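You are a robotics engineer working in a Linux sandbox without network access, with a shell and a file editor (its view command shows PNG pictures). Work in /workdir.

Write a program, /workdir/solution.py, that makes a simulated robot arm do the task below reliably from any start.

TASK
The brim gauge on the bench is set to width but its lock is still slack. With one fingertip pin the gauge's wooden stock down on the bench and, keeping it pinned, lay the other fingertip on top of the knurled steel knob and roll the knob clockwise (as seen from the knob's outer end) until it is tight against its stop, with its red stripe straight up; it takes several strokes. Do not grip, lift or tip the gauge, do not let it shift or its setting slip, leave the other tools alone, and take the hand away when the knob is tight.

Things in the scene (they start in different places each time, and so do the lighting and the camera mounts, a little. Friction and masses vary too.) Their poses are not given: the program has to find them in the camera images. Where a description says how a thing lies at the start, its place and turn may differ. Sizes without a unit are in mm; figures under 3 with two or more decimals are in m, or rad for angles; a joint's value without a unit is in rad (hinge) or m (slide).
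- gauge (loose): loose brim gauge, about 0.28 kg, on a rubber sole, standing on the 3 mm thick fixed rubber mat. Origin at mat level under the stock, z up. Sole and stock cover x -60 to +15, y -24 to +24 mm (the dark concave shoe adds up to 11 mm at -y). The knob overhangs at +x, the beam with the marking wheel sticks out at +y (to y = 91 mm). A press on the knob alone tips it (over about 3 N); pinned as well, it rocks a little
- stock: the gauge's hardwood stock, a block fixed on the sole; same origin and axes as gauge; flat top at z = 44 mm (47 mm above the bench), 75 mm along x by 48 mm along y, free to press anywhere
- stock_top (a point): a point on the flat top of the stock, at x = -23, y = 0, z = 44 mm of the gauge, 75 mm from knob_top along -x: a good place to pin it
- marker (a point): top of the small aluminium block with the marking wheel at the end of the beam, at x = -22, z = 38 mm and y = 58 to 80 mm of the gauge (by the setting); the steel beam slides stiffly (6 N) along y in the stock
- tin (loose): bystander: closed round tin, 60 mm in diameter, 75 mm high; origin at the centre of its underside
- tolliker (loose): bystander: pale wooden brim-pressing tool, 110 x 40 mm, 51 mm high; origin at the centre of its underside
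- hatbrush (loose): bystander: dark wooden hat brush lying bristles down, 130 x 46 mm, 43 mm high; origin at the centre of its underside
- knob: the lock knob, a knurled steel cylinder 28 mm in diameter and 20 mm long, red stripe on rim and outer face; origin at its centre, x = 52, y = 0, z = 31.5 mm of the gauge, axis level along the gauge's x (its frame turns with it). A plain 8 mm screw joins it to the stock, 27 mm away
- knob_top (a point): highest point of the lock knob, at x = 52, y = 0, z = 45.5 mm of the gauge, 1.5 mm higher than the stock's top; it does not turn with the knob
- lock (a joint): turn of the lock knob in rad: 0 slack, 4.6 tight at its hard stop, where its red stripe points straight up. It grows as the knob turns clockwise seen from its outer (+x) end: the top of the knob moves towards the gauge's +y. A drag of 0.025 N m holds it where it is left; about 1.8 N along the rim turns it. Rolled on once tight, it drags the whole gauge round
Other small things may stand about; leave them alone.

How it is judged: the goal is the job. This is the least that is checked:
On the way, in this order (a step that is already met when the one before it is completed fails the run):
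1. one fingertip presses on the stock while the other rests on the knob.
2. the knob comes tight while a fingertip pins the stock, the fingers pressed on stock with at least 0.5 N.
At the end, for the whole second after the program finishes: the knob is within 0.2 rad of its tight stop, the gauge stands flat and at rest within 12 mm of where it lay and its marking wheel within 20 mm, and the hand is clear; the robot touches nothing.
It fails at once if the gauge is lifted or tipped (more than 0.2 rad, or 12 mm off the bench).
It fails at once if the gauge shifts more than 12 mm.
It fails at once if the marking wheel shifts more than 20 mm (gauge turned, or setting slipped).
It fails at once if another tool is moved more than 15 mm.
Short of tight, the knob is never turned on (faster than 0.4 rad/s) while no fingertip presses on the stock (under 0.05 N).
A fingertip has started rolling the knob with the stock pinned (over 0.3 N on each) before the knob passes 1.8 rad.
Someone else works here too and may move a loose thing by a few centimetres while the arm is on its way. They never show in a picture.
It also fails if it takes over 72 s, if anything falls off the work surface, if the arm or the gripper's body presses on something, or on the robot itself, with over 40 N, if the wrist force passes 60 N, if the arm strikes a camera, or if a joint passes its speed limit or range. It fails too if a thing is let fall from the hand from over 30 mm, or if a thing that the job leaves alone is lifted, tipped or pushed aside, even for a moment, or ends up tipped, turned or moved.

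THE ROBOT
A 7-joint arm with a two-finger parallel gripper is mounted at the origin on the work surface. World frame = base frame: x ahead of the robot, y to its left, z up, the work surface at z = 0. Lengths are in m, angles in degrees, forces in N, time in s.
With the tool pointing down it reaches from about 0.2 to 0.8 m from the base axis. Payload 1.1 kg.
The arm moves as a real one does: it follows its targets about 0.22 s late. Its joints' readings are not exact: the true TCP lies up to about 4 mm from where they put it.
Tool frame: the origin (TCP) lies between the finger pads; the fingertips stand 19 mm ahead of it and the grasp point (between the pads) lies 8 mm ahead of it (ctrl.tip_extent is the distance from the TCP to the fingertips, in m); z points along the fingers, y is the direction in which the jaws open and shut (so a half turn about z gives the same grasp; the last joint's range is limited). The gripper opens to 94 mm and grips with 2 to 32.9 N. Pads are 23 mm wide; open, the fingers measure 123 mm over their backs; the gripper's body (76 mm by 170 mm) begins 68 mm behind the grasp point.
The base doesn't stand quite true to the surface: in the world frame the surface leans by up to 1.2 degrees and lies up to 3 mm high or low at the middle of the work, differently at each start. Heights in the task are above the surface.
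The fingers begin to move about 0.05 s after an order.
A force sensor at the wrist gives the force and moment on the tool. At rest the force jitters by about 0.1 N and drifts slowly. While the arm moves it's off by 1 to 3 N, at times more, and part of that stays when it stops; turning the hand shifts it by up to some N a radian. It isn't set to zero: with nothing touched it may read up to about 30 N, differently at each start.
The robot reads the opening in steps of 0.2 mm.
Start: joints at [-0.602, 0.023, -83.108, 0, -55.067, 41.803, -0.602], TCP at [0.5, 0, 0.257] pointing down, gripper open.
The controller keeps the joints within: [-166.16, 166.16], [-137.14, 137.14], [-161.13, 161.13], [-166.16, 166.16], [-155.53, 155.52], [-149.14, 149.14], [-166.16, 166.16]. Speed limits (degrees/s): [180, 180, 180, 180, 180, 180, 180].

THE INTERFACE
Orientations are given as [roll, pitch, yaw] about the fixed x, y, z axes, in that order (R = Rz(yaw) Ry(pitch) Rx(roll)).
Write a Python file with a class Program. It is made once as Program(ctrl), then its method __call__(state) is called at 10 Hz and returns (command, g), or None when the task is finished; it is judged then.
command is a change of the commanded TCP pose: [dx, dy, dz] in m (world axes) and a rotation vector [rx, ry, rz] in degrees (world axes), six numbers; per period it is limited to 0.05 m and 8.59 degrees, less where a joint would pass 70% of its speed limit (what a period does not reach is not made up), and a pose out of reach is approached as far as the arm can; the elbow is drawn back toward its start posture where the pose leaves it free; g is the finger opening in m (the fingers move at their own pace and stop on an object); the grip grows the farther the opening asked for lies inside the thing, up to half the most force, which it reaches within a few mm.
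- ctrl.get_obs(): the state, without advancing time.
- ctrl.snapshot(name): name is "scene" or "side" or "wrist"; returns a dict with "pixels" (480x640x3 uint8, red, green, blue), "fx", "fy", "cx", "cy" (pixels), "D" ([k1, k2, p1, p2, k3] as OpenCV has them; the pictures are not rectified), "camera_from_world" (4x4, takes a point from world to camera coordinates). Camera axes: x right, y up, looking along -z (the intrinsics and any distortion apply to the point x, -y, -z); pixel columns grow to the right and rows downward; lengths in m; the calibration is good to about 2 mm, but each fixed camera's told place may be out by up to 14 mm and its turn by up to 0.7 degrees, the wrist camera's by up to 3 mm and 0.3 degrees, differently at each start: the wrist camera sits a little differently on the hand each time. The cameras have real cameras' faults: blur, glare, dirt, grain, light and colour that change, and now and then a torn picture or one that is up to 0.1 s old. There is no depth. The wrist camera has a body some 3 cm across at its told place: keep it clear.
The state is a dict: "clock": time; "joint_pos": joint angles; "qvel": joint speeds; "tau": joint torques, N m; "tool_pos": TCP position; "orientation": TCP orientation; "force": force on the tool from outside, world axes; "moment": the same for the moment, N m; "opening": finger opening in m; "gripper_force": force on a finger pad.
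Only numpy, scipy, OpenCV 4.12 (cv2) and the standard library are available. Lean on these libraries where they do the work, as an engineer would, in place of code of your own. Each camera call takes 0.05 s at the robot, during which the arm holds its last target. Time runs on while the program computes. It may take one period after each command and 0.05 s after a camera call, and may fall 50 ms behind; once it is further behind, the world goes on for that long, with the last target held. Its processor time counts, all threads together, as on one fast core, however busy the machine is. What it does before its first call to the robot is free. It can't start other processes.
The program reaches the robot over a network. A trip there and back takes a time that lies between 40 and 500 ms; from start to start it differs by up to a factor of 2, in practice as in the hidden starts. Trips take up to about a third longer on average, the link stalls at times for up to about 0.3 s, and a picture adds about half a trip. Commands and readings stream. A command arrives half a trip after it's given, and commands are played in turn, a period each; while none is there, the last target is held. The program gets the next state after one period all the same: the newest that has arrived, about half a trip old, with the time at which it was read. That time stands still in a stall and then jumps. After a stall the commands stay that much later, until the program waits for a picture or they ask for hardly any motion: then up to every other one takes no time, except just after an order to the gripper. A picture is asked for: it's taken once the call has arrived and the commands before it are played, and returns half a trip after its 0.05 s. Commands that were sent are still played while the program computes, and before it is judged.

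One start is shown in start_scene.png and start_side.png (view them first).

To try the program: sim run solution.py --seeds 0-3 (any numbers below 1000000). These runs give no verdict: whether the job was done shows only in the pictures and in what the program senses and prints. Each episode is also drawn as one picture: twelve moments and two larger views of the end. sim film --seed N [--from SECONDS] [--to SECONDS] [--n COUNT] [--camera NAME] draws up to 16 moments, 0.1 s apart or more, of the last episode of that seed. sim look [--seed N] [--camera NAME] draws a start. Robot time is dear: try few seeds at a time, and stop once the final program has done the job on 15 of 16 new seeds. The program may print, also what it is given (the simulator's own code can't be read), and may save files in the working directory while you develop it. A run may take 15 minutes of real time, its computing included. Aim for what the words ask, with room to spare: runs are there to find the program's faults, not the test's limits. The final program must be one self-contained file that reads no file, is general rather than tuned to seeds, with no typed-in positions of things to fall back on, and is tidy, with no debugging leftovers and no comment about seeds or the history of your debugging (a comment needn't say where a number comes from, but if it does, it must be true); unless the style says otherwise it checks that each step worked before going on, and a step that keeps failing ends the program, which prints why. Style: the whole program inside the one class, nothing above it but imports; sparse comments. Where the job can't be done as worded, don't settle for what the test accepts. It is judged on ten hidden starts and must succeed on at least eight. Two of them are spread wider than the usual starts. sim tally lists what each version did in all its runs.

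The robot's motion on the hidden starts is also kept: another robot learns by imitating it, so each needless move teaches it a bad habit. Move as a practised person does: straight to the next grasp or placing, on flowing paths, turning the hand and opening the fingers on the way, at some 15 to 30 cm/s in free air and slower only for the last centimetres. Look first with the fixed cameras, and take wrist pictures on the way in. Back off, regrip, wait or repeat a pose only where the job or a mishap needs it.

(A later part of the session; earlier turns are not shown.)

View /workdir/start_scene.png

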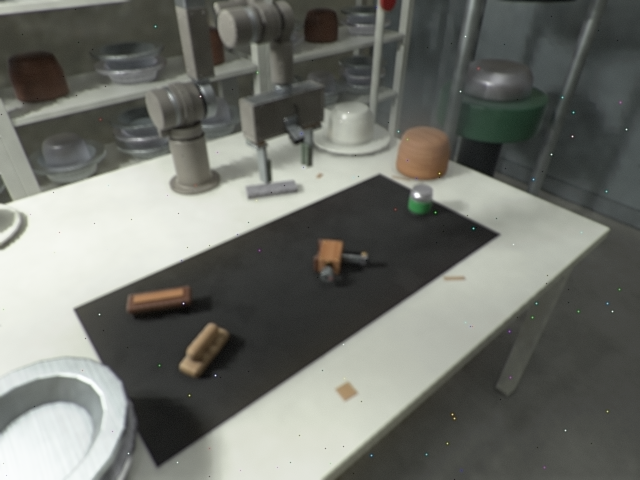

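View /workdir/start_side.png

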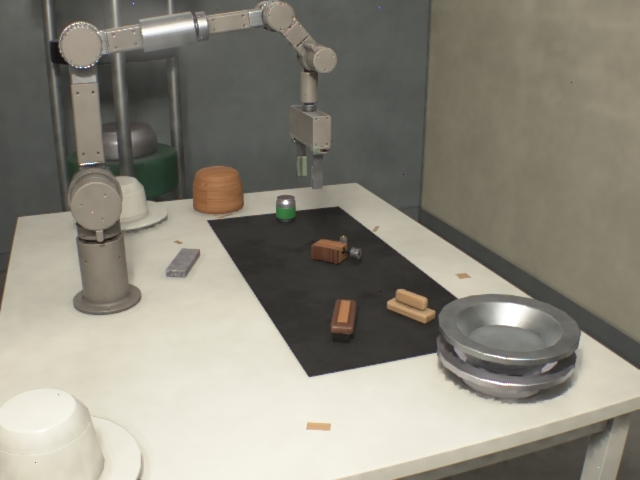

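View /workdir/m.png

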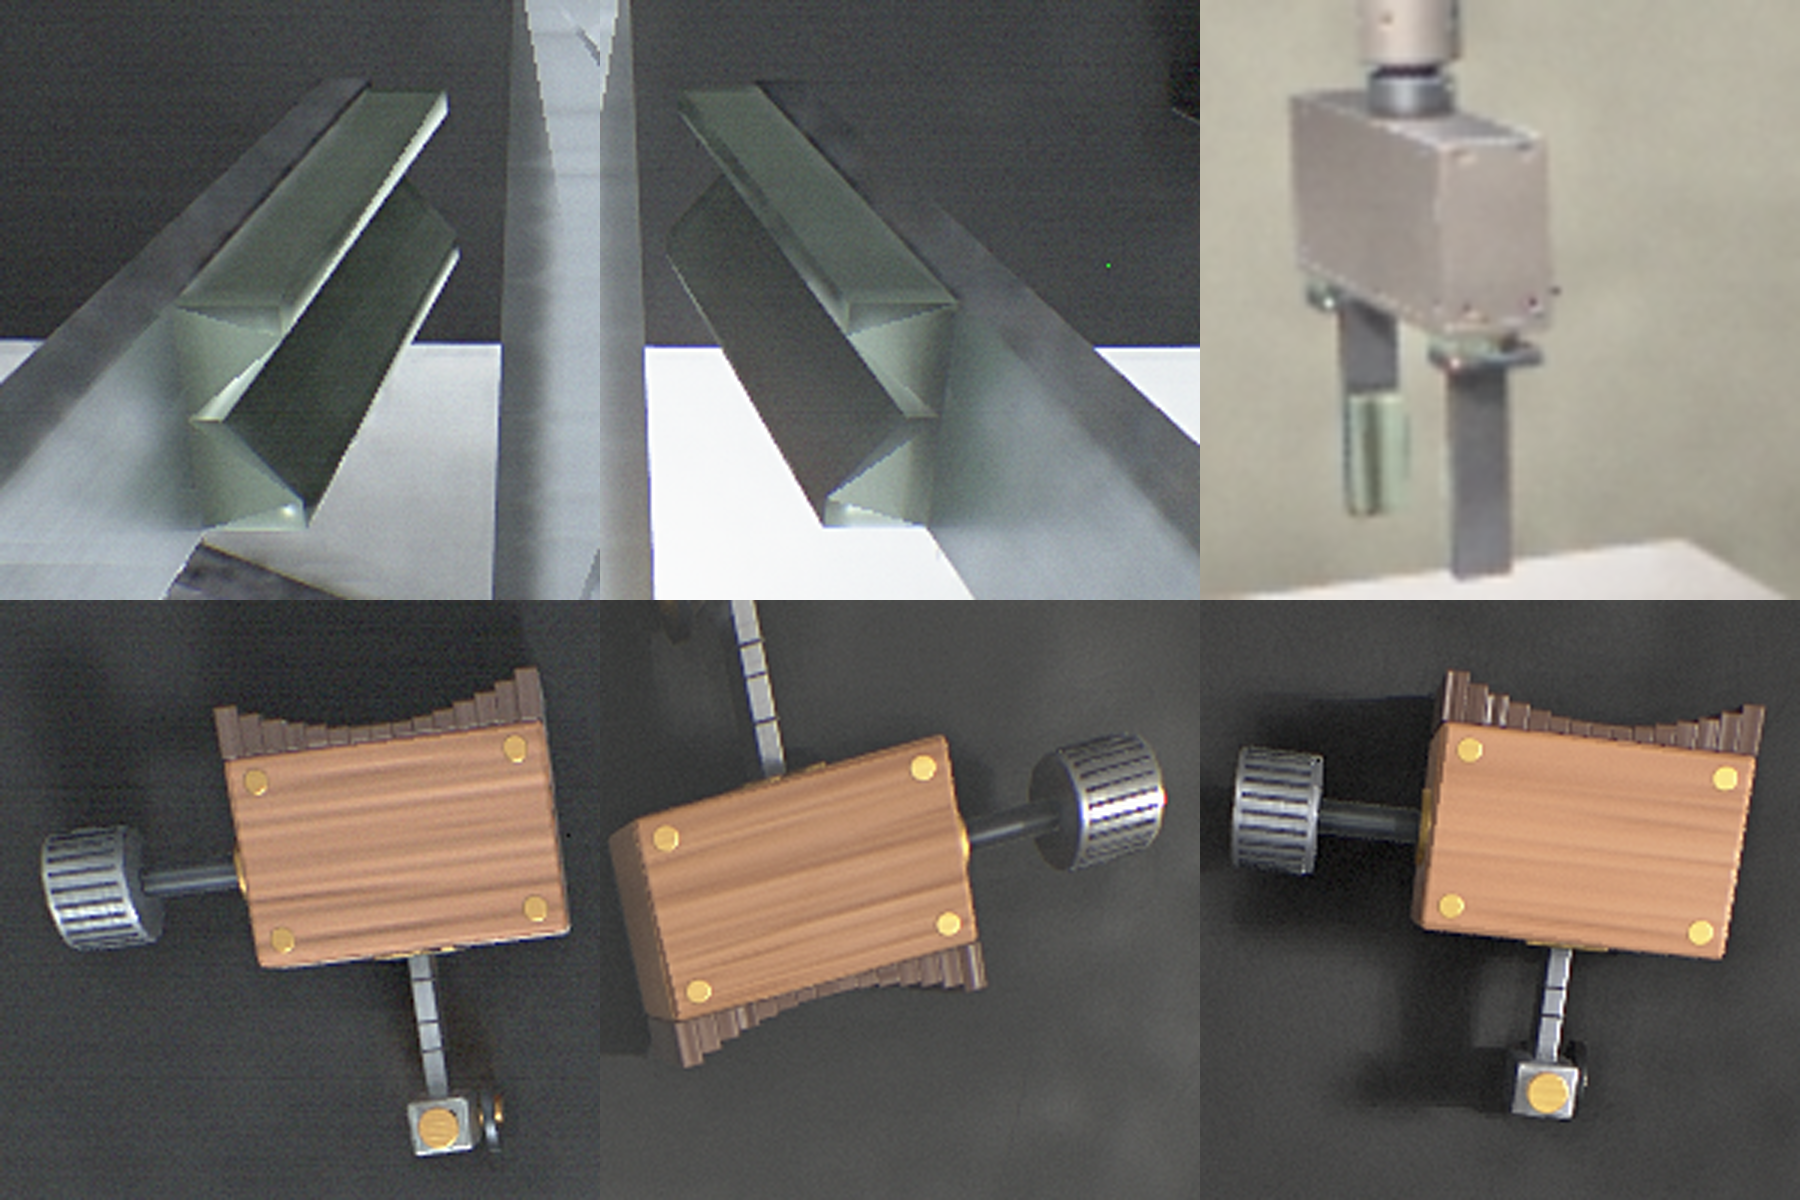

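```bash
cd /workdir; cat > vis.py <<'E'
import cv2,numpy as np,pickle,glob,time,itertools
from scipy.spatial.transform import Rotation as R
np.set_printoptions(precision=4,suppress=True,linewidth=160)
D=[pickle.load(open(f,'rb')) for f in sorted(glob.glob('data/g_*'))]
def view(s):
    K=np.array([[s['fx'],0,s['cx']],[0,s['fy'],s['cy']],[0,0,1]])
    im=cv2.undistort(cv2.medianBlur(s['pixels'],3),K,np.asarray(s['D']))
    T=s['camera_from_world']
    return im,K@np.diag([1,-1,-1])@T[:3],np.linalg.inv(T)[:3,3]
def proj(P,X):
    u=np.atleast_2d(X)@P[:,:3].T+P[:,3]; return u[:,:2]/u[:,2:]
def back(P,c,uv,z):
    d=np.linalg.solve(P[:,:3],[uv[0],uv[1],1]); return c+d*(z-c[2])/d[2]
if __name__=='__main__':
  rows=[]
  for n in ('scene','side','wrist'):
    out=[]
    for d in D:
        im,P,c=view(d[n])
        u=proj(P,[.54,0.02,.02])[0].astype(int)
        if n=='wrist': w=cv2.resize(im[:330,:],(320,165),interpolation=cv2.INTER_AREA)[:160]
        else: w=cv2.resize(im[u[1]-40:u[1]+40,u[0]-80:u[0]+80],None,fx=2,fy=2)
        f=w.astype(np.float32); m=np.median(f.reshape(-1,3),0); f=f*m.mean()/m
        wood=(f[...,0]-f[...,2])/(f[...,0]+f[...,2]+30)
        g=f.min(2); met=np.log((g+10)/(np.median(g)+10))
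        out.append(np.vstack([w[...,::-1],np.uint8(np.dstack([np.clip(met*255,0,255)]*2+[np.clip(wood*3*255,0,255)]))]))
    rows+= [np.hstack(out[:6]),np.hstack(out[6:])]
  cv2.imwrite('m.png',np.vstack(rows))
  d=D[1];im,P,c=view(d['wrist'])
  for z in (0.044,0.047,0.05):
    for k,pins in ((1,[(205.2,75.7),(291.7,64.3),(298.5,117.7),(214,128.3)]),(10,[(360,90),(445,99.3),(437,151),(353.7,141.7)])):
      im,P,c=view(D[k]['wrist']);q=np.array([back(P,c,p,z) for p in pins]);print(z,np.linalg.norm(q-np.roll(q,1,0),axis=1))
  for k in (1,10):
    im,P,c=view(D[k]['wrist']);print(P)
  im,P,c=view(D[1]['wrist'])
  for p in [(189,301),(162,301),(162,296),(148,296),(193,354),(456,300),(484,300),(482,297),(496,297),(452,354)]: print(p,back(P,c,p,D[1]['st']['tool_pos'][2]-.019)-D[1]['st']['tool_pos'])
E
python3 vis.py
```

View /workdir/m.png

```text
0.044 [0.0363 0.0618 0.0365 0.0621]
0.044 [0.0362 0.0613 0.0365 0.0618]
0.047 [0.036  0.0613 0.0362 0.0615]
0.047 [0.0359 0.0608 0.0362 0.0613]
0.05 [0.0357 0.0608 0.0359 0.061 ]
0.05 [0.0356 0.0603 0.0359 0.0607]
[[ -81.184  -460.9091 -311.0538  168.634 ]
 [-508.5208   -0.076  -119.9182  336.0207]
 [  -0.2539    0.0016   -0.9672    0.522 ]]
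[[ -81.1845 -460.9079 -311.0555  168.6347]
 [-508.5222   -0.0787 -119.9123  336.0175]
 [  -0.2539    0.0016   -0.9672    0.522 ]]
(189, 301) [ 0.0086  0.049  -0.019 ]
(162, 301) [ 0.0086  0.0586 -0.019 ]
(162, 296) [ 0.0105  0.0584 -0.019 ]
(148, 296) [ 0.0105  0.0634 -0.019 ]
(193, 354) [-0.0121  0.0491 -0.019 ]
(456, 300) [ 0.0091 -0.0453 -0.019 ]
(484, 300) [ 0.0091 -0.0552 -0.019 ]
(482, 297) [ 0.0102 -0.0543 -0.019 ]
(496, 297) [ 0.0102 -0.0593 -0.019 ]
(452, 354) [-0.0119 -0.0454 -0.019 ]
```

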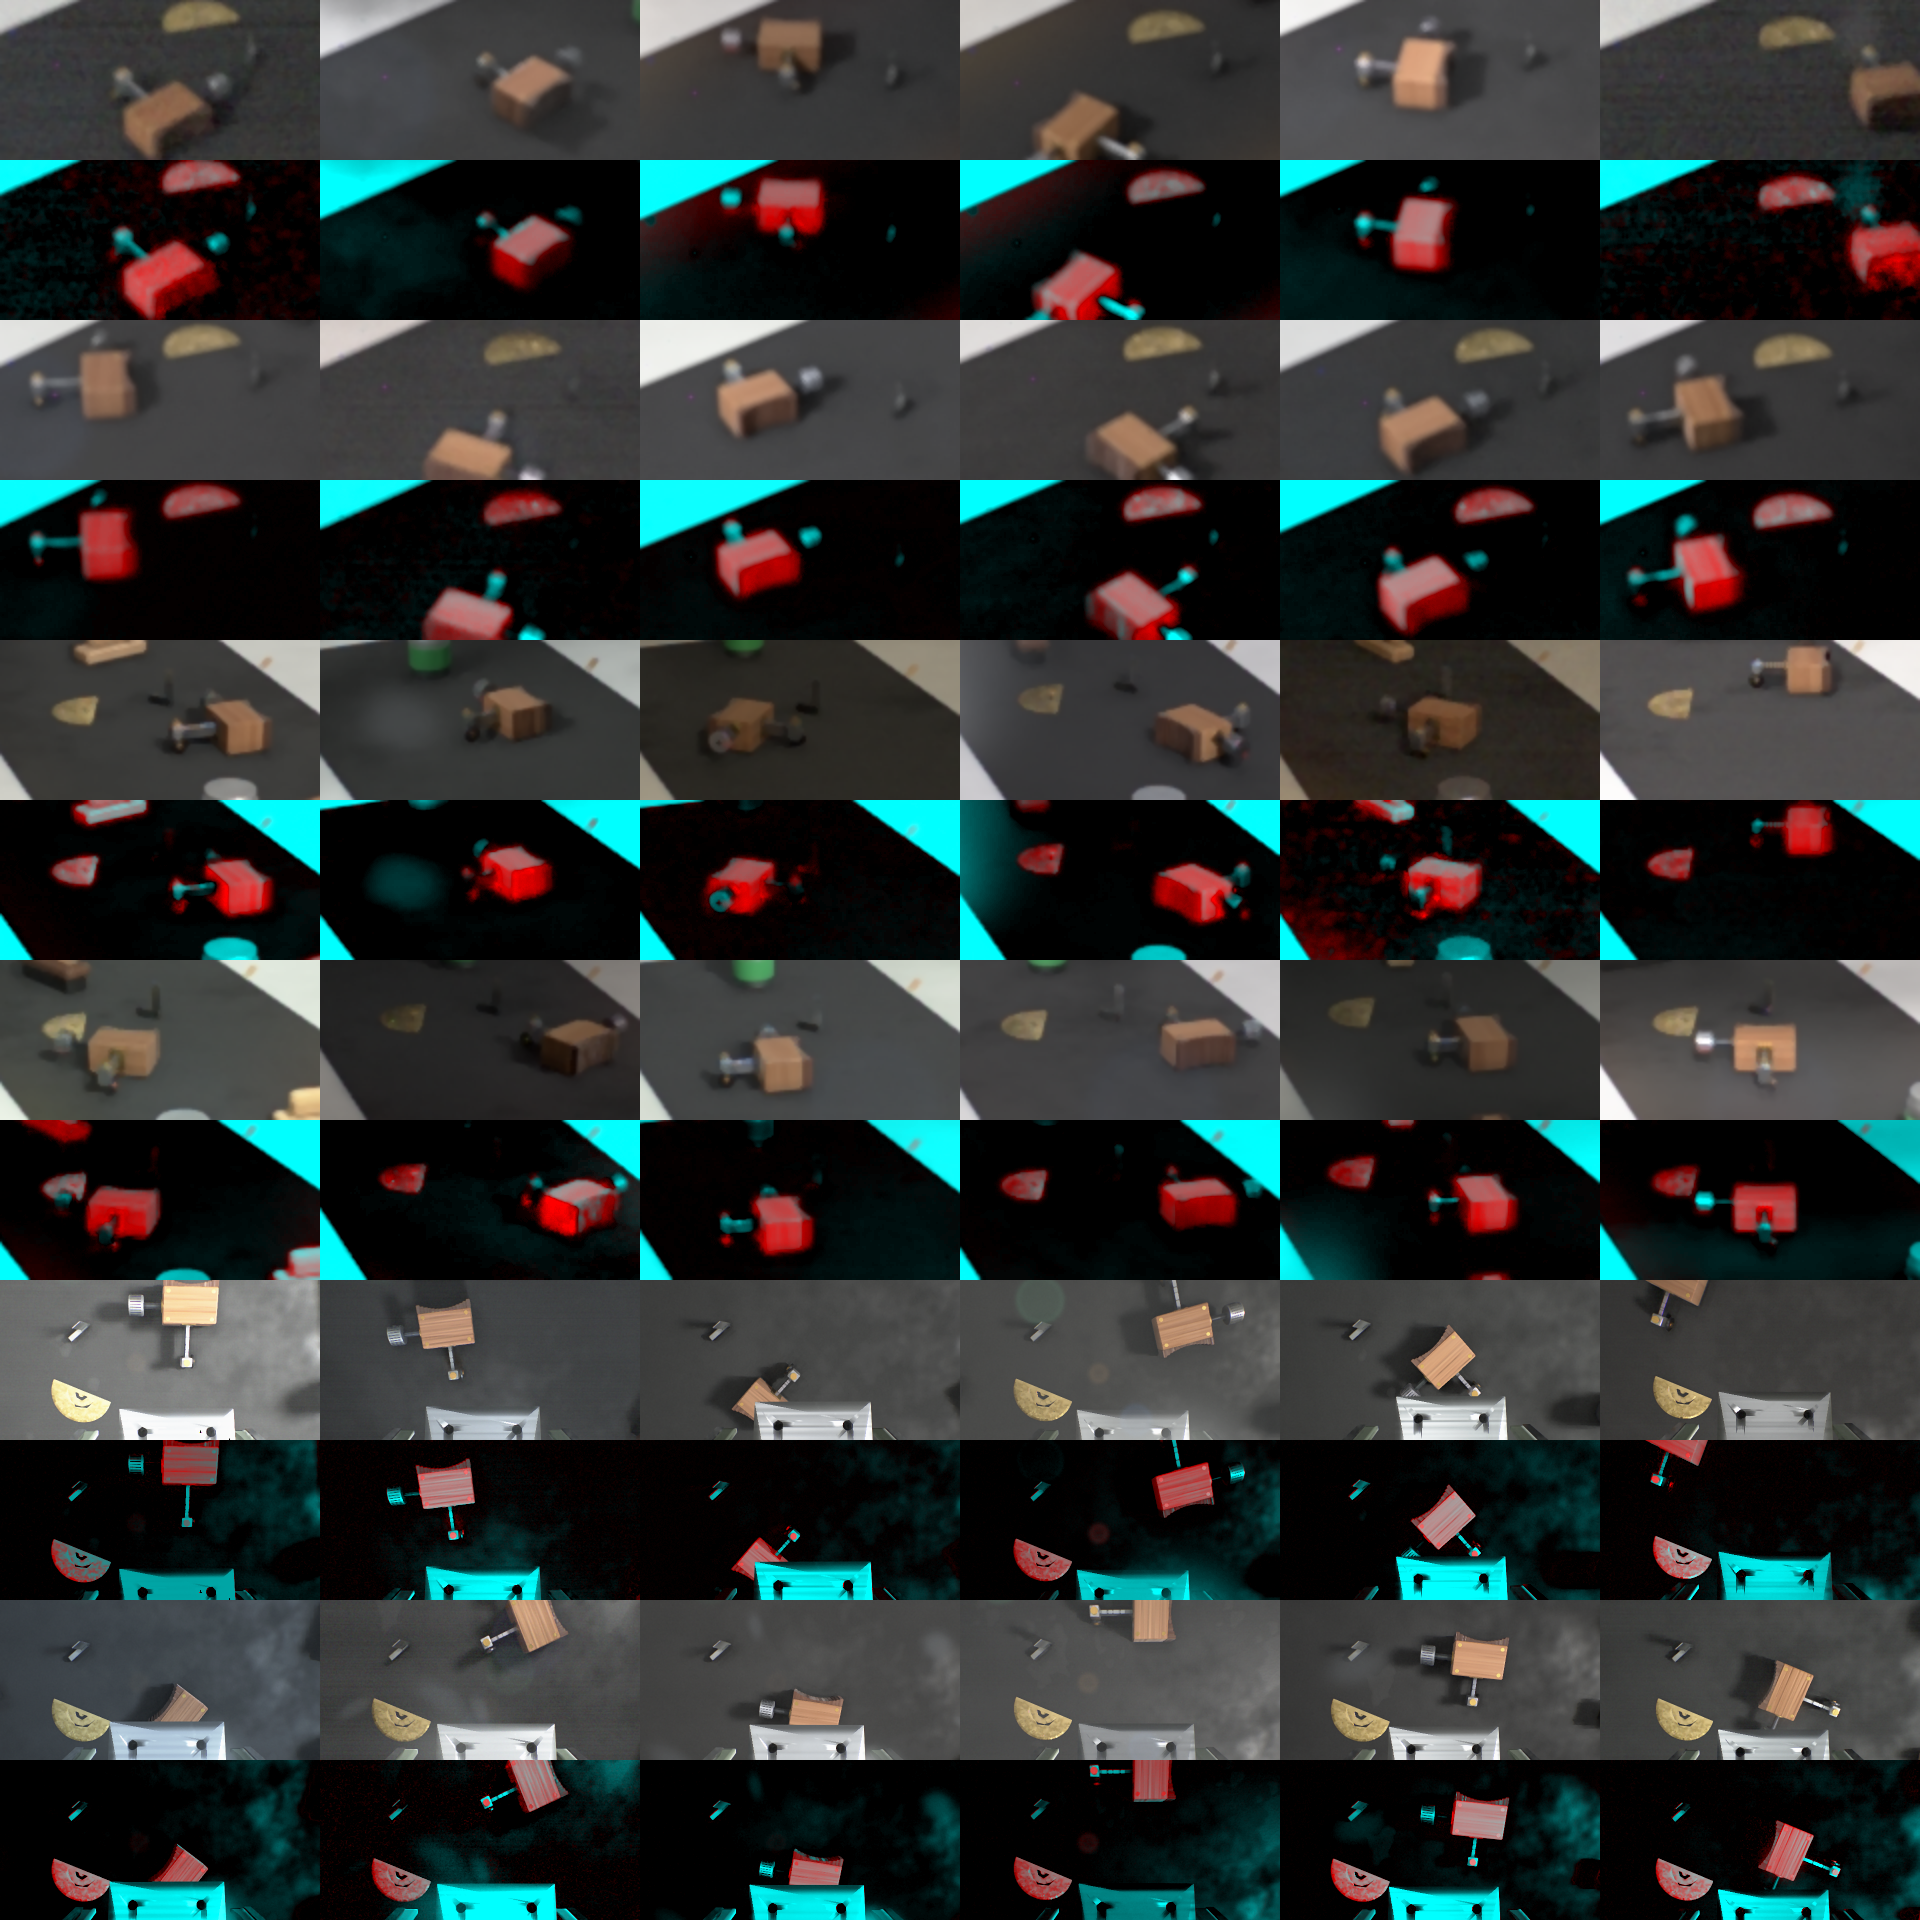

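```bash
cd /workdir; cat > base.py <<'E'
import itertools

import cv2
import numpy as np
from scipy.optimize import least_squares
from scipy.spatial.transform import Rotation


class Program:
    TOP = 0.047
    # Gauge frame here: origin at the centre of the stock's top face.
    KNOB = np.array([0.0745, 0.0, -0.0125])
    KNOB_R = 0.014
    PINS = np.array([[x, y, 0.0] for x in (-0.0305, 0.0305) for y in (-0.018, 0.018)])

    def __init__(self, ctrl):
        cv2.setNumThreads(1)
        self.ctrl = ctrl
        self.parts = self.gauge_model()
        self.clear = np.ones((480, 640), np.uint8)
        for outline in ([(200, 232), (485, 232), (505, 480), (200, 480)],
                        [(140, 284), (220, 284), (220, 480), (0, 480), (0, 410)],
                        [(440, 284), (520, 284), (640, 395), (640, 480), (440, 480)]):
            cv2.fillPoly(self.clear, [np.int32(outline)], 0)
        self.steps = None

    def gauge_model(self):
        """Convex parts as (corner points, wood weight, metal weight)."""
        def box(*spans):
            return np.array(list(itertools.product(*spans))) / 1000

        def rod(ends, radius):
            turn = np.linspace(0, 2 * np.pi, 12, endpoint=False)
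            return np.array([[x, radius * np.sin(a), radius * np.cos(a) - 12.5]
                             for x in ends for a in turn]) / 1000

        return [(box((-37.5, 37.5), (-24, 24), (-41, 0)), 1, 0),
                (box((-37.5, 37.5), (-31, -24), (-41, -3)), 0.3, 0),
                (rod((37.5, 64.5), 4), 0, 0.3),
                (rod((64.5, 84.5), 14), -1, 1),
                (box((-3, 4), (24, 60), (-17, -10)), 0, 1),
                (box((-6, 7), (58, 80), (-20, -6)), 0, 1)]

    @staticmethod
    def spin(yaw):
        return Rotation.from_euler("z", yaw).as_matrix()

    @staticmethod
    def wrap(angle):
        return (angle + np.pi) % (2 * np.pi) - np.pi

    @staticmethod
    def project(view, points):
        h = np.atleast_2d(points) @ view["P"][:, :3].T + view["P"][:, 3]
        return h[:, :2] / h[:, 2:]

    @staticmethod
    def on_plane(view, pixel, z):
        ray = np.linalg.solve(view["P"][:, :3], [pixel[0], pixel[1], 1.0])
        return view["eye"] + ray * (z - view["eye"][2]) / ray[2]

    def look(self, name):
        """An undistorted picture, white-balanced on the mat, with its projection."""
        shot = self.ctrl.snapshot(name)
        K = np.array([[shot["fx"], 0, shot["cx"]], [0, shot["fy"], shot["cy"]], [0, 0, 1]])
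        T = np.asarray(shot["camera_from_world"])
        image = cv2.undistort(cv2.medianBlur(shot["pixels"], 3), K, np.asarray(shot["D"]))
        view = {"P": K @ np.diag([1, -1, -1]) @ T[:3], "eye": np.linalg.inv(T)[:3, 3]}
        if name == "wrist":
            valid = self.clear
        else:
            valid = np.zeros((480, 640), np.uint8)
            reach = [[x, y, 0.03] for x in (0.25, 0.8) for y in (-0.4, 0.4)]
            cv2.fillConvexPoly(valid, cv2.convexHull(np.int32(self.project(view, reach))), 1)
        sample = image[::4, ::4][valid[::4, ::4] > 0].astype(np.float32)
        level = sample.sum(1)
        mat = np.median(sample[level <= np.median(level)], axis=0) + 1
        view["rgb"] = cv2.transform(image.astype(np.float32), np.diag(mat.mean() / mat))
        view["valid"] = valid.astype(np.float32)
        return view

    def evidence(self, view, shrink):
        """Maps of how much each pixel looks like wood (-1..1) and like bright metal (0..1)."""
        rgb, valid = (cv2.resize(view[k], None, fx=1 / shrink, fy=1 / shrink,
                                 interpolation=cv2.INTER_AREA) for k in ("rgb", "valid"))
        r, g, b = cv2.split(rgb)
        warmth = np.minimum(r - b, 2.5 * (r - g)) / (r + b + 30)
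        wood = np.clip((warmth - 0.09) / 0.05, -1, 1)
        glow = cv2.morphologyEx(np.log(b + 10), cv2.MORPH_TOPHAT, np.ones((25, 25), np.uint8))
        metal = np.clip(glow / 0.5, 0, 1) * (wood < 0.5)
        return np.dstack([wood * valid, metal * valid]).astype(np.float32)

    def template(self, view, centre, yaw, shrink, half):
        """The gauge as it would look at this pose, scaled so that a perfect match scores 1 per map."""
        turn = self.spin(yaw)
        eye = turn.T @ (view["eye"] - centre)
        middle = self.project(view, centre)[0]
        image = np.zeros((2 * half + 1, 2 * half + 1, 2), np.float32)
        body = np.zeros(image.shape[:2], np.uint8)
        for points, wood, metal in sorted(
                self.parts, key=lambda part: part[0].mean(0)[:2] @ eye[:2]):
            pixels = (self.project(view, points @ turn.T + centre) - middle) / shrink + half
            hull = cv2.convexHull(np.int32(np.round(pixels * 16)))
            cv2.fillConvexPoly(image, hull, (wood, metal), shift=4)
            cv2.fillConvexPoly(body, hull, 1, shift=4)
        ring = cv2.dilate(body, np.ones((half // 8 * 2 + 1,) * 2, np.uint8)) > body
        area = np.maximum(image, 0).sum((0, 1))
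        image[ring] = -area / ring.sum()
        return image / (area * [4, 1]).astype(np.float32)

    def match(self, view, maps, shrink, centre, yaws, radius):
        """For each yaw, the best score and centre within radius of the given centre."""
        scale = np.linalg.norm(np.cross(view["P"][0, :3], view["P"][2, :3])) / shrink
        scale /= view["P"][2] @ np.append(centre, 1)
        half, span = int(0.105 * scale), int(radius * scale) + 1
        pixel = (self.project(view, centre)[0] + 0.5) / shrink - 0.5
        shift = np.float32([[1, 0, half + span - pixel[0]], [0, 1, half + span - pixel[1]]])
        window = cv2.warpAffine(maps, shift, (2 * (half + span) + 1,) * 2)
        scores, centres = [], []
        for yaw in yaws:
            fit = cv2.matchTemplate(window, self.template(view, centre, yaw, shrink, half), cv2.TM_CCORR)
            _, score, _, at = cv2.minMaxLoc(fit)
            found = (pixel + at - span + 0.5) * shrink - 0.5
            scores.append(score)
            centres.append(self.on_plane(view, found, centre[2]))
        return np.array(scores), np.array(centres)

    def survey(self):
        """Rough gauge pose from the two fixed cameras, or None."""
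        yaws = np.radians(np.arange(0, 360, 10))
        views = [self.look("scene"), self.look("side")]
        found = []
        for view in views:
            maps = self.evidence(view, 1)
            blobs = cv2.morphologyEx(np.uint8(maps[..., 0] > 0), cv2.MORPH_OPEN, np.ones((5, 5), np.uint8))
            _, _, stats, middles = cv2.connectedComponentsWithStats(blobs)
            largest = [i for i in 1 + np.argsort(-stats[1:, 4])[:5] if stats[i, 4] > 100]
            spots = [self.on_plane(view, middles[i], self.TOP / 2) + [0, 0, self.TOP / 2] for i in largest]
            found.append([self.match(view, maps, 1, spot, yaws, 0.03) for spot in spots])
        best = None
        for (s1, c1), (s2, c2) in itertools.product(*found):
            i = np.argmax(s1 + s2)
            self.dbg.append((round(float(s1[i]),2),round(float(s2[i]),2),round(float(np.linalg.norm(c1[i] - c2[i])),3),round(float((s1+s2)[i]-np.roll(s1+s2,-i)[6:31].max()),2)))
            if np.linalg.norm(c1[i] - c2[i]) < 0.12 and (best is None or s1[i] + s2[i] > best[0]):
                best = s1[i] + s2[i], (c1[i], c2[i]), yaws[i]
        if best is None:
            return None
        # Each camera fixes the bearing much better than the range: cross the two lines of sight.
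        rows, sums = [], []
        for view, centre in zip(views, best[1]):
            along = (centre - view["eye"])[:2]
            along /= np.linalg.norm(along)
            for axis in (np.array([-along[1], along[0]]), 0.4 * along):
                rows.append(axis)
                sums.append(axis @ centre[:2])
        return np.append(np.linalg.lstsq(rows, sums, rcond=None)[0], self.TOP), best[2]

    def fit_pins(self, view, centre, yaw):
        """Refine a pose, height included, on the stock's four brass pins; None if they are not seen."""
        r, g, b = cv2.split(view["rgb"])
        brass = (2 * g - r - b) / (r + g + b + 30)
        expected = self.project(view, self.PINS @ self.spin(yaw).T + centre)
        mm = np.linalg.norm(expected[0] - expected[2]) / 61
        spots = cv2.GaussianBlur(brass, (0, 0), 1.3 * mm) - cv2.GaussianBlur(brass, (0, 0), 3 * mm)
        spots *= view["valid"]
        span = int(6 * mm)
        seen = []
        for pixel in np.round(expected):
            patch = cv2.getRectSubPix(spots, (2 * span + 1,) * 2, tuple(pixel))
            _, peak, _, at = cv2.minMaxLoc(patch)
            _, labels = cv2.connectedComponents(np.uint8(patch > peak / 2))
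            m = cv2.moments((patch - peak / 2) * (labels == labels[at[1], at[0]]))
            self.dbg.append(round(peak,3))
            if peak < 0.008:
                return None
            seen.append(pixel - span + [m["m10"] / m["m00"], m["m01"] / m["m00"]])
        fit = least_squares(
            lambda q: (self.project(view, self.PINS @ self.spin(q[3]).T + q[:3]) - seen).ravel(),
            np.append(centre, yaw), method="lm")
        self.dbg.append(round(np.abs(fit.fun).max()/mm,2))
        if np.abs(fit.fun).max() > 0.8 * mm or abs(fit.x[2] - self.TOP) > 0.016:
            return None
        return fit.x[:3], fit.x[3]
E
cat > t1.py <<'E'
from vis import *
from base import Program
class C:
    def __init__(s,d): s.d=d
    def snapshot(s,n): return s.d[n]
for d in D:
    p=Program(C(d)); p.dbg=[]
    t=time.process_time(); c,y=p.survey(); t1=time.process_time()-t
    print(c,round(np.degrees(y)),round(t1,2),sorted([x for x in p.dbg if x[2]<.12],key=lambda x:-x[0]-x[1]))
    p.dbg=[];t=time.process_time()
    v=p.look('wrist');m=p.evidence(v,4);ys=np.radians(np.arange(0,360,10))
    s,cs=p.match(v,m,4,c,ys,.07);i=s.argmax()
    ys=ys[i]+np.radians(np.arange(-8,9,2));s2,cs=p.match(v,p.evidence(v,2),2,cs[i],ys,.01);j=s2.argmax()
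    r=p.fit_pins(v,cs[j],ys[j])
    print('    ',cs[j],round(np.degrees(ys[j])),s[i].round(2),s2[j].round(2),r and (r[0],np.degrees(r[1]).round(1)),p.dbg,round(time.process_time()-t,2))
E
python3 t1.py
```

```text
[ 0.6114 -0.0357  0.047 ] 90 0.52 [(1.06, 0.87, 0.03, 0.77), (0.5, 0.54, 0.013, 0.09), (0.35, 0.42, 0.03, 0.01)]
     [ 0.6166 -0.0369  0.047 ] 88 1.06 1.14 None [0.024, 0.016, 0.038, 0.036, np.float64(1.1)] 0.11
[0.593  0.0436 0.047 ] 100 0.46 [(0.88, 0.77, 0.038, 0.6), (0.39, 0.46, 0.048, 0.03), (0.46, 0.29, 0.05, 0.01)]
     [0.5876 0.0523 0.047 ] 98 0.99 1.07 (array([0.5877, 0.0516, 0.0482]), np.float64(96.8)) [0.038, 0.043, 0.04, 0.04, np.float64(0.03)] 0.12
[0.4728 0.0445 0.047 ] 230 0.47 [(0.98, 1.01, 0.048, 0.58), (0.66, 0.33, 0.061, 0.07), (0.32, 0.36, 0.061, 0.11)]
     [0.4598 0.073  0.047 ] 8 0.51 0.23 None [0.0] 0.09
[ 0.6    -0.0754  0.047 ] 280 0.46 [(1.08, 0.89, 0.031, 0.49), (0.35, 0.61, 0.019, 0.07), (0.33, 0.27, 0.078, 0.07)]
     [ 0.5893 -0.0874  0.047 ] 286 0.76 0.81 (array([ 0.5898, -0.0882,  0.0462]), np.float64(285.0)) [0.053, 0.043, 0.067, 0.065, np.float64(0.07)] 0.11
[ 0.5311 -0.0046  0.047 ] 130 0.42 [(0.99, 0.91, 0.016, 0.61), (0.38, 0.49, 0.095, 0.05), (0.38, 0.47, 0.009, 0.16)]
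     [ 0.5428 -0.0046  0.047 ] 132 0.86 0.86 (array([ 0.5419, -0.0048,  0.05  ]), np.float64(132.6)) [0.058, 0.056, 0.05, 0.05, np.float64(0.06)] 0.1
[0.651  0.1369 0.047 ] 70 0.47 [(0.85, 0.8, 0.053, 0.52), (0.37, 0.65, 0.025, 0.32), (0.53, 0.29, 0.05, 0.1)]
     [0.6655 0.1073 0.047 ] 146 0.42 0.46 None [0.005] 0.11
[ 0.4736 -0.0198  0.047 ] 140 0.49 [(0.88, 0.76, 0.004, 0.47), (0.88, 0.39, 0.093, 0.26), (0.42, 0.51, 0.052, 0.11), (0.39, 0.37, 0.081, 0.01), (0.37, 0.32, 0.06, 0.09)]
     [ 0.4988 -0.027   0.047 ] 296 0.33 0.31 None [-0.0] 0.09
[ 0.6304 -0.0643  0.047 ] 20 0.55 [(1.15, 0.83, 0.037, 0.85), (0.28, 0.75, 0.033, 0.23), (0.37, 0.5, 0.019, 0.04), (0.37, 0.33, 0.016, 0.11)]
     [ 0.6215 -0.08    0.047 ] 108 0.5 0.46 None [0.009, 0.009, 0.01, 0.022, np.float64(5.1)] 0.11
[ 0.4973 -0.0275  0.047 ] 80 0.46 [(1.26, 1.03, 0.037, 1.06), (0.39, 0.49, 0.037, 0.24), (0.36, 0.32, 0.078, 0.11)]
     [ 0.4911 -0.0185  0.047 ] 84 0.6 0.69 None [0.036, 0.0] 0.1
[ 0.6213 -0.0275  0.047 ] 0 0.6 [(1.25, 0.75, 0.005, 0.88), (0.34, 0.69, 0.012, 0.02), (0.4, 0.35, 0.022, 0.02), (0.42, 0.26, 0.042, 0.03)]
     [ 0.6277 -0.0384  0.047 ] 82 0.51 0.53 None [0.009, 0.015, 0.011, 0.012, np.float64(2.28)] 0.11
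[ 0.5748 -0.0313  0.047 ] 90 0.52 [(1.02, 0.8, 0.02, 0.77), (0.46, 0.32, 0.037, 0.04), (0.45, 0.32, 0.04, 0.14), (0.42, 0.33, 0.048, 0.15)]
     [ 0.5735 -0.0528  0.047 ] 86 0.96 1.11 (array([ 0.5712, -0.053 ,  0.047 ]), np.float64(84.1)) [0.08, 0.075, 0.064, 0.065, np.float64(0.07)] 0.11
[ 0.5185 -0.0449  0.047 ] 160 0.42 [(1.0, 1.05, 0.038, 0.72), (0.4, 0.52, 0.017, 0.05)]
     [ 0.5245 -0.0403  0.047 ] 158 0.57 0.58 (array([ 0.5238, -0.0397,  0.0435]), np.float64(158.4)) [0.049, 0.054, 0.041, 0.041, np.float64(0.47)] 0.1
```

```bash
cd /workdir; cat > exp_tail.py <<'E'

    def __call__(self, state):
        self.state = state
        if self.steps is None:
            self.dbg=[]; self.log=[]; self.pics=[]; self.tag=''
            self.pos = np.array(state["tool_pos"]); self.rot = Rotation.from_euler("xyz", state["orientation"], degrees=True)
            self.steps = self.job()
        goal = next(self.steps, None)
        self.log.append((self.tag, dict(state), self.pos.copy(), self.rot.as_quat()))
        if goal is None:
            import pickle,time
            pickle.dump((self.log,self.pics,self.info),open(f'data/e_{time.time_ns()}.pkl','wb'))
            return None
        pos, rot = goal
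        cmd = np.r_[pos - self.pos, (rot * self.rot.inv()).as_rotvec(degrees=True)]
        self.pos, self.rot = pos, rot
        return cmd, 0.082

    def hand(self, centre, yaw, swing=0, tilt=0, up=0, back=0):
        frame = Rotation.from_euler("z", yaw)
        pivot = centre + frame.apply([0.0225-0.0555, -self.side*back, up])
        turn = Rotation.from_euler("yz", [-tilt, yaw + swing])
        base = Rotation.from_euler("xz", [np.pi, self.side*np.pi/2])
        return pivot + turn.apply([0.0555, 0, 0.019]), turn * base

    def move(self, pos, rot, speed=0.2):
        p0, r0 = self.pos, self.rot
        rv = (rot * r0.inv()).as_rotvec()
        n = int(np.ceil(max(np.linalg.norm(pos - p0) / speed, np.linalg.norm(rv) / 0.9, 0.4) * 10))
        for i in range(1, n + 1):
            s = (1 - np.cos(np.pi * i / n)) / 2
            yield p0 + s * (pos - p0), Rotation.from_rotvec(s * rv) * r0

    def hold(self, n):
        for _ in range(n): yield self.pos, self.rot

    def pic(self):
        s=self.ctrl.snapshot('wrist'); self.pics.append((self.tag,s))

    def job(self):
        c, yaw = self.survey()
        self.side = 1 if abs(self.wrap(yaw - np.pi/2)) < 2 else -1
        self.tag='fly'
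        yield from self.move(*self.hand(c, yaw, up=0.09, back=0.06))
        self.pic()
        yield from self.hold(3)
        self.pic()
        v=self.look('wrist'); ys=yaw+np.radians(np.arange(-30,31,6))
        s,cs=self.match(v,self.evidence(v,4),4,c,ys,.07);i=s.argmax()
        c,yaw=self.fit_pins(v,cs[i],ys[i]); print(c,yaw,s[i],self.side)
        self.info=(c,yaw,self.side)
        k=dict(swing=-0.09,tilt=0.07,up=0.008)
        self.tag='hover'
        yield from self.move(*self.hand(c, yaw, **k),speed=.12)
        yield from self.hold(3)
        self.pic()
        yield from self.hold(3)
        f0=self.state['force'].copy()
        self.tag='down'
        while self.state['force'][2]-f0[2]<6 and k['up']>-0.012:
            k['up']-=0.0003; yield self.hand(c,yaw,**k)
        self.tag='hold'
        yield from self.hold(8)
        self.pic()
        m0=self.state['moment'].copy(); ax=self.spin(yaw)[:,1]; f1=self.state['force'].copy()
        self.tag='tilt'
        while abs((self.state['moment']-m0)@ax-0.0555*(self.state['force']-f1)[2])<0.25 and k['tilt']>-0.03 and self.state['force'][2]-f0[2]<25:
            k['tilt']-=0.003; yield self.hand(c,yaw,**k)
        self.tag='hold'
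        yield from self.hold(8)
        self.pic()
        for rep in range(4):
            for tag,key,step,n in (('roll','swing',0.012,15),('lift','tilt',0.008,5),('back','swing',-0.018,10),('lower','tilt',-0.008,5)):
                self.tag=tag
                if rep==3 and tag=='back': break
                for _ in range(n):
                    k[key]+=step; yield self.hand(c,yaw,**k)
                self.tag='hold'
                yield from self.hold(3)
                if tag in('roll','back'): self.pic()
        self.tag='away'
        k['up']=0.05
        yield from self.move(*self.hand(c, yaw, **k),speed=.08)
        yield from self.hold(3)
        self.pic()
E
cat base.py exp_tail.py > exp.py; sim run exp.py --seeds 1
cat > show.py <<'E'
import pickle,glob,sys,numpy as np,cv2
from scipy.spatial.transform import Rotation as R
np.set_printoptions(precision=2,suppress=True,linewidth=200,floatmode='fixed')
log,pics,(c,yaw,side)=pickle.load(open(sorted(glob.glob('data/e_*'))[int(sys.argv[1])],'rb'))
G=R.from_euler('z',yaw).inv()
i0=[i for i,l in enumerate(log) if l[0]=='down'][0]
f0=log[i0][1]['force'];m0=log[i0][1]['moment']
base=R.from_euler('xz',[np.pi,side*np.pi/2]).inv()
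for tag,s,p,q in log:
    r=R.from_euler('xyz',s['orientation'],degrees=True);rc=R.from_quat(q)
    tip=lambda p,r:G.apply(p+r.apply([0,-side*.0555,.019])-c)*1e3
    e=lambda r:(G*r*base).as_euler('xyz',degrees=True)
    print(f"{tag:5s} {s['clock']:5.2f}",tip(p,rc),e(rc)[1:],tip(s['tool_pos'],r),e(r),'F',G.apply(s['force']-f0),'M',G.apply(s['moment']-m0)*10)
ims=[cv2.resize(s['pixels'][...,::-1],(480,360),interpolation=cv2.INTER_AREA) for t,s in pics]
while len(ims)%4: ims.append(ims[0]*0)
cv2.imwrite('m.png',np.vstack([np.hstack(ims[i:i+4]) for i in range(0,len(ims),4)]))
E
python3 show.py -1 | head -215
```

View /workdir/m.png

```text
seed 1: stopped at 2.27 s: the program stopped with an error, or used up its computing time (2.27 s, 0.37 s of it while the program computed)
  peaks (forces smoothed over 0.04 s; joint_speed as a share of its limit): {'wrist_N': 0.68, 'joint_speed': 0.22}
  printed:
    Traceback (most recent call last):
      File "/workdir/exp.py", line 191, in __call__
        goal = next(self.steps, None)
      File "/workdir/exp.py", line 233, in job
        c,yaw=self.fit_pins(v,cs[i],ys[i]); print(c,yaw,s[i],self.side)
        ^^^^^
    TypeError: cannot unpack non-iterable NoneType object
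seed 1 drawn, picture: /workdir/pics/film_13_1.png
1 run
Traceback (most recent call last):
  File "/workdir/show.py", line 4, in <module>
    log,pics,(c,yaw,side)=pickle.load(open(sorted(glob.glob('data/e_*'))[int(sys.argv[1])],'rb'))
                                           ~~~~~~~~~~~~~~~~~~~~~~~~~~~~~^^^^^^^^^^^^^^^^^^
IndexError: list index out of range
```

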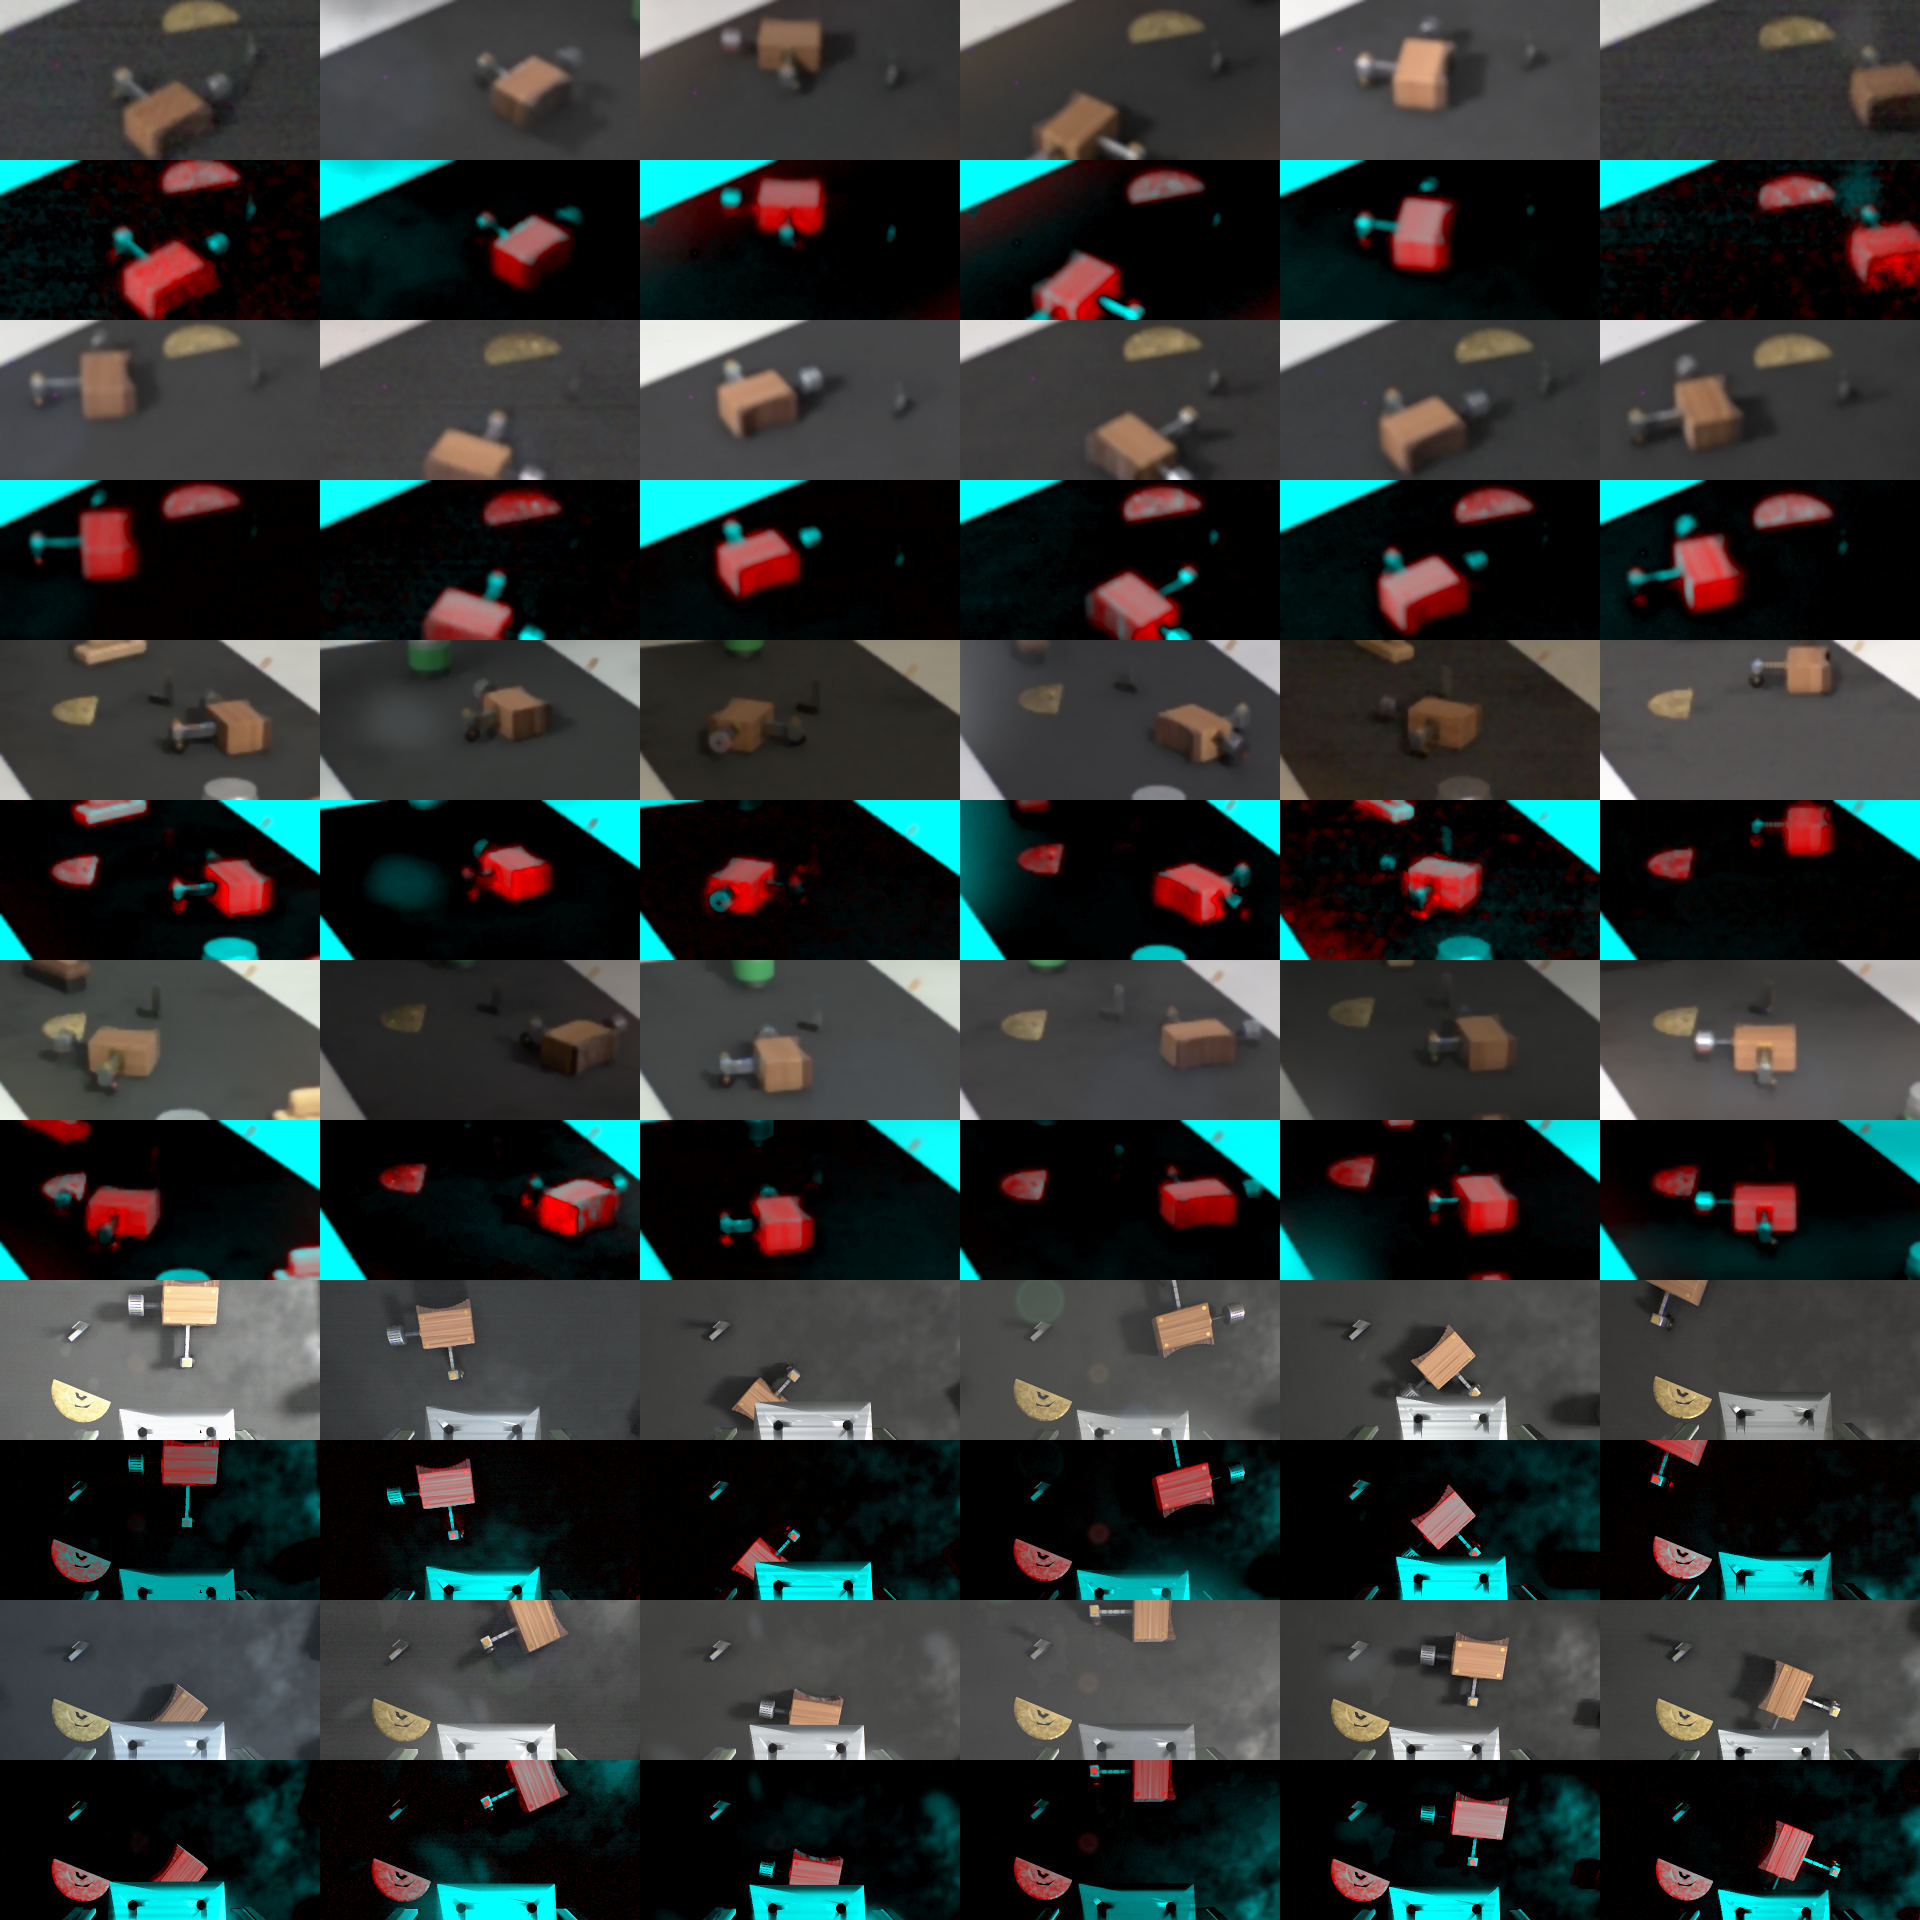

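```bash
cd /workdir; sim film --seed 1 --camera wrist --n 6
```

```text
picture: /workdir/pics/part_0_1.png
```

View /workdir/pics/part_0_1.png

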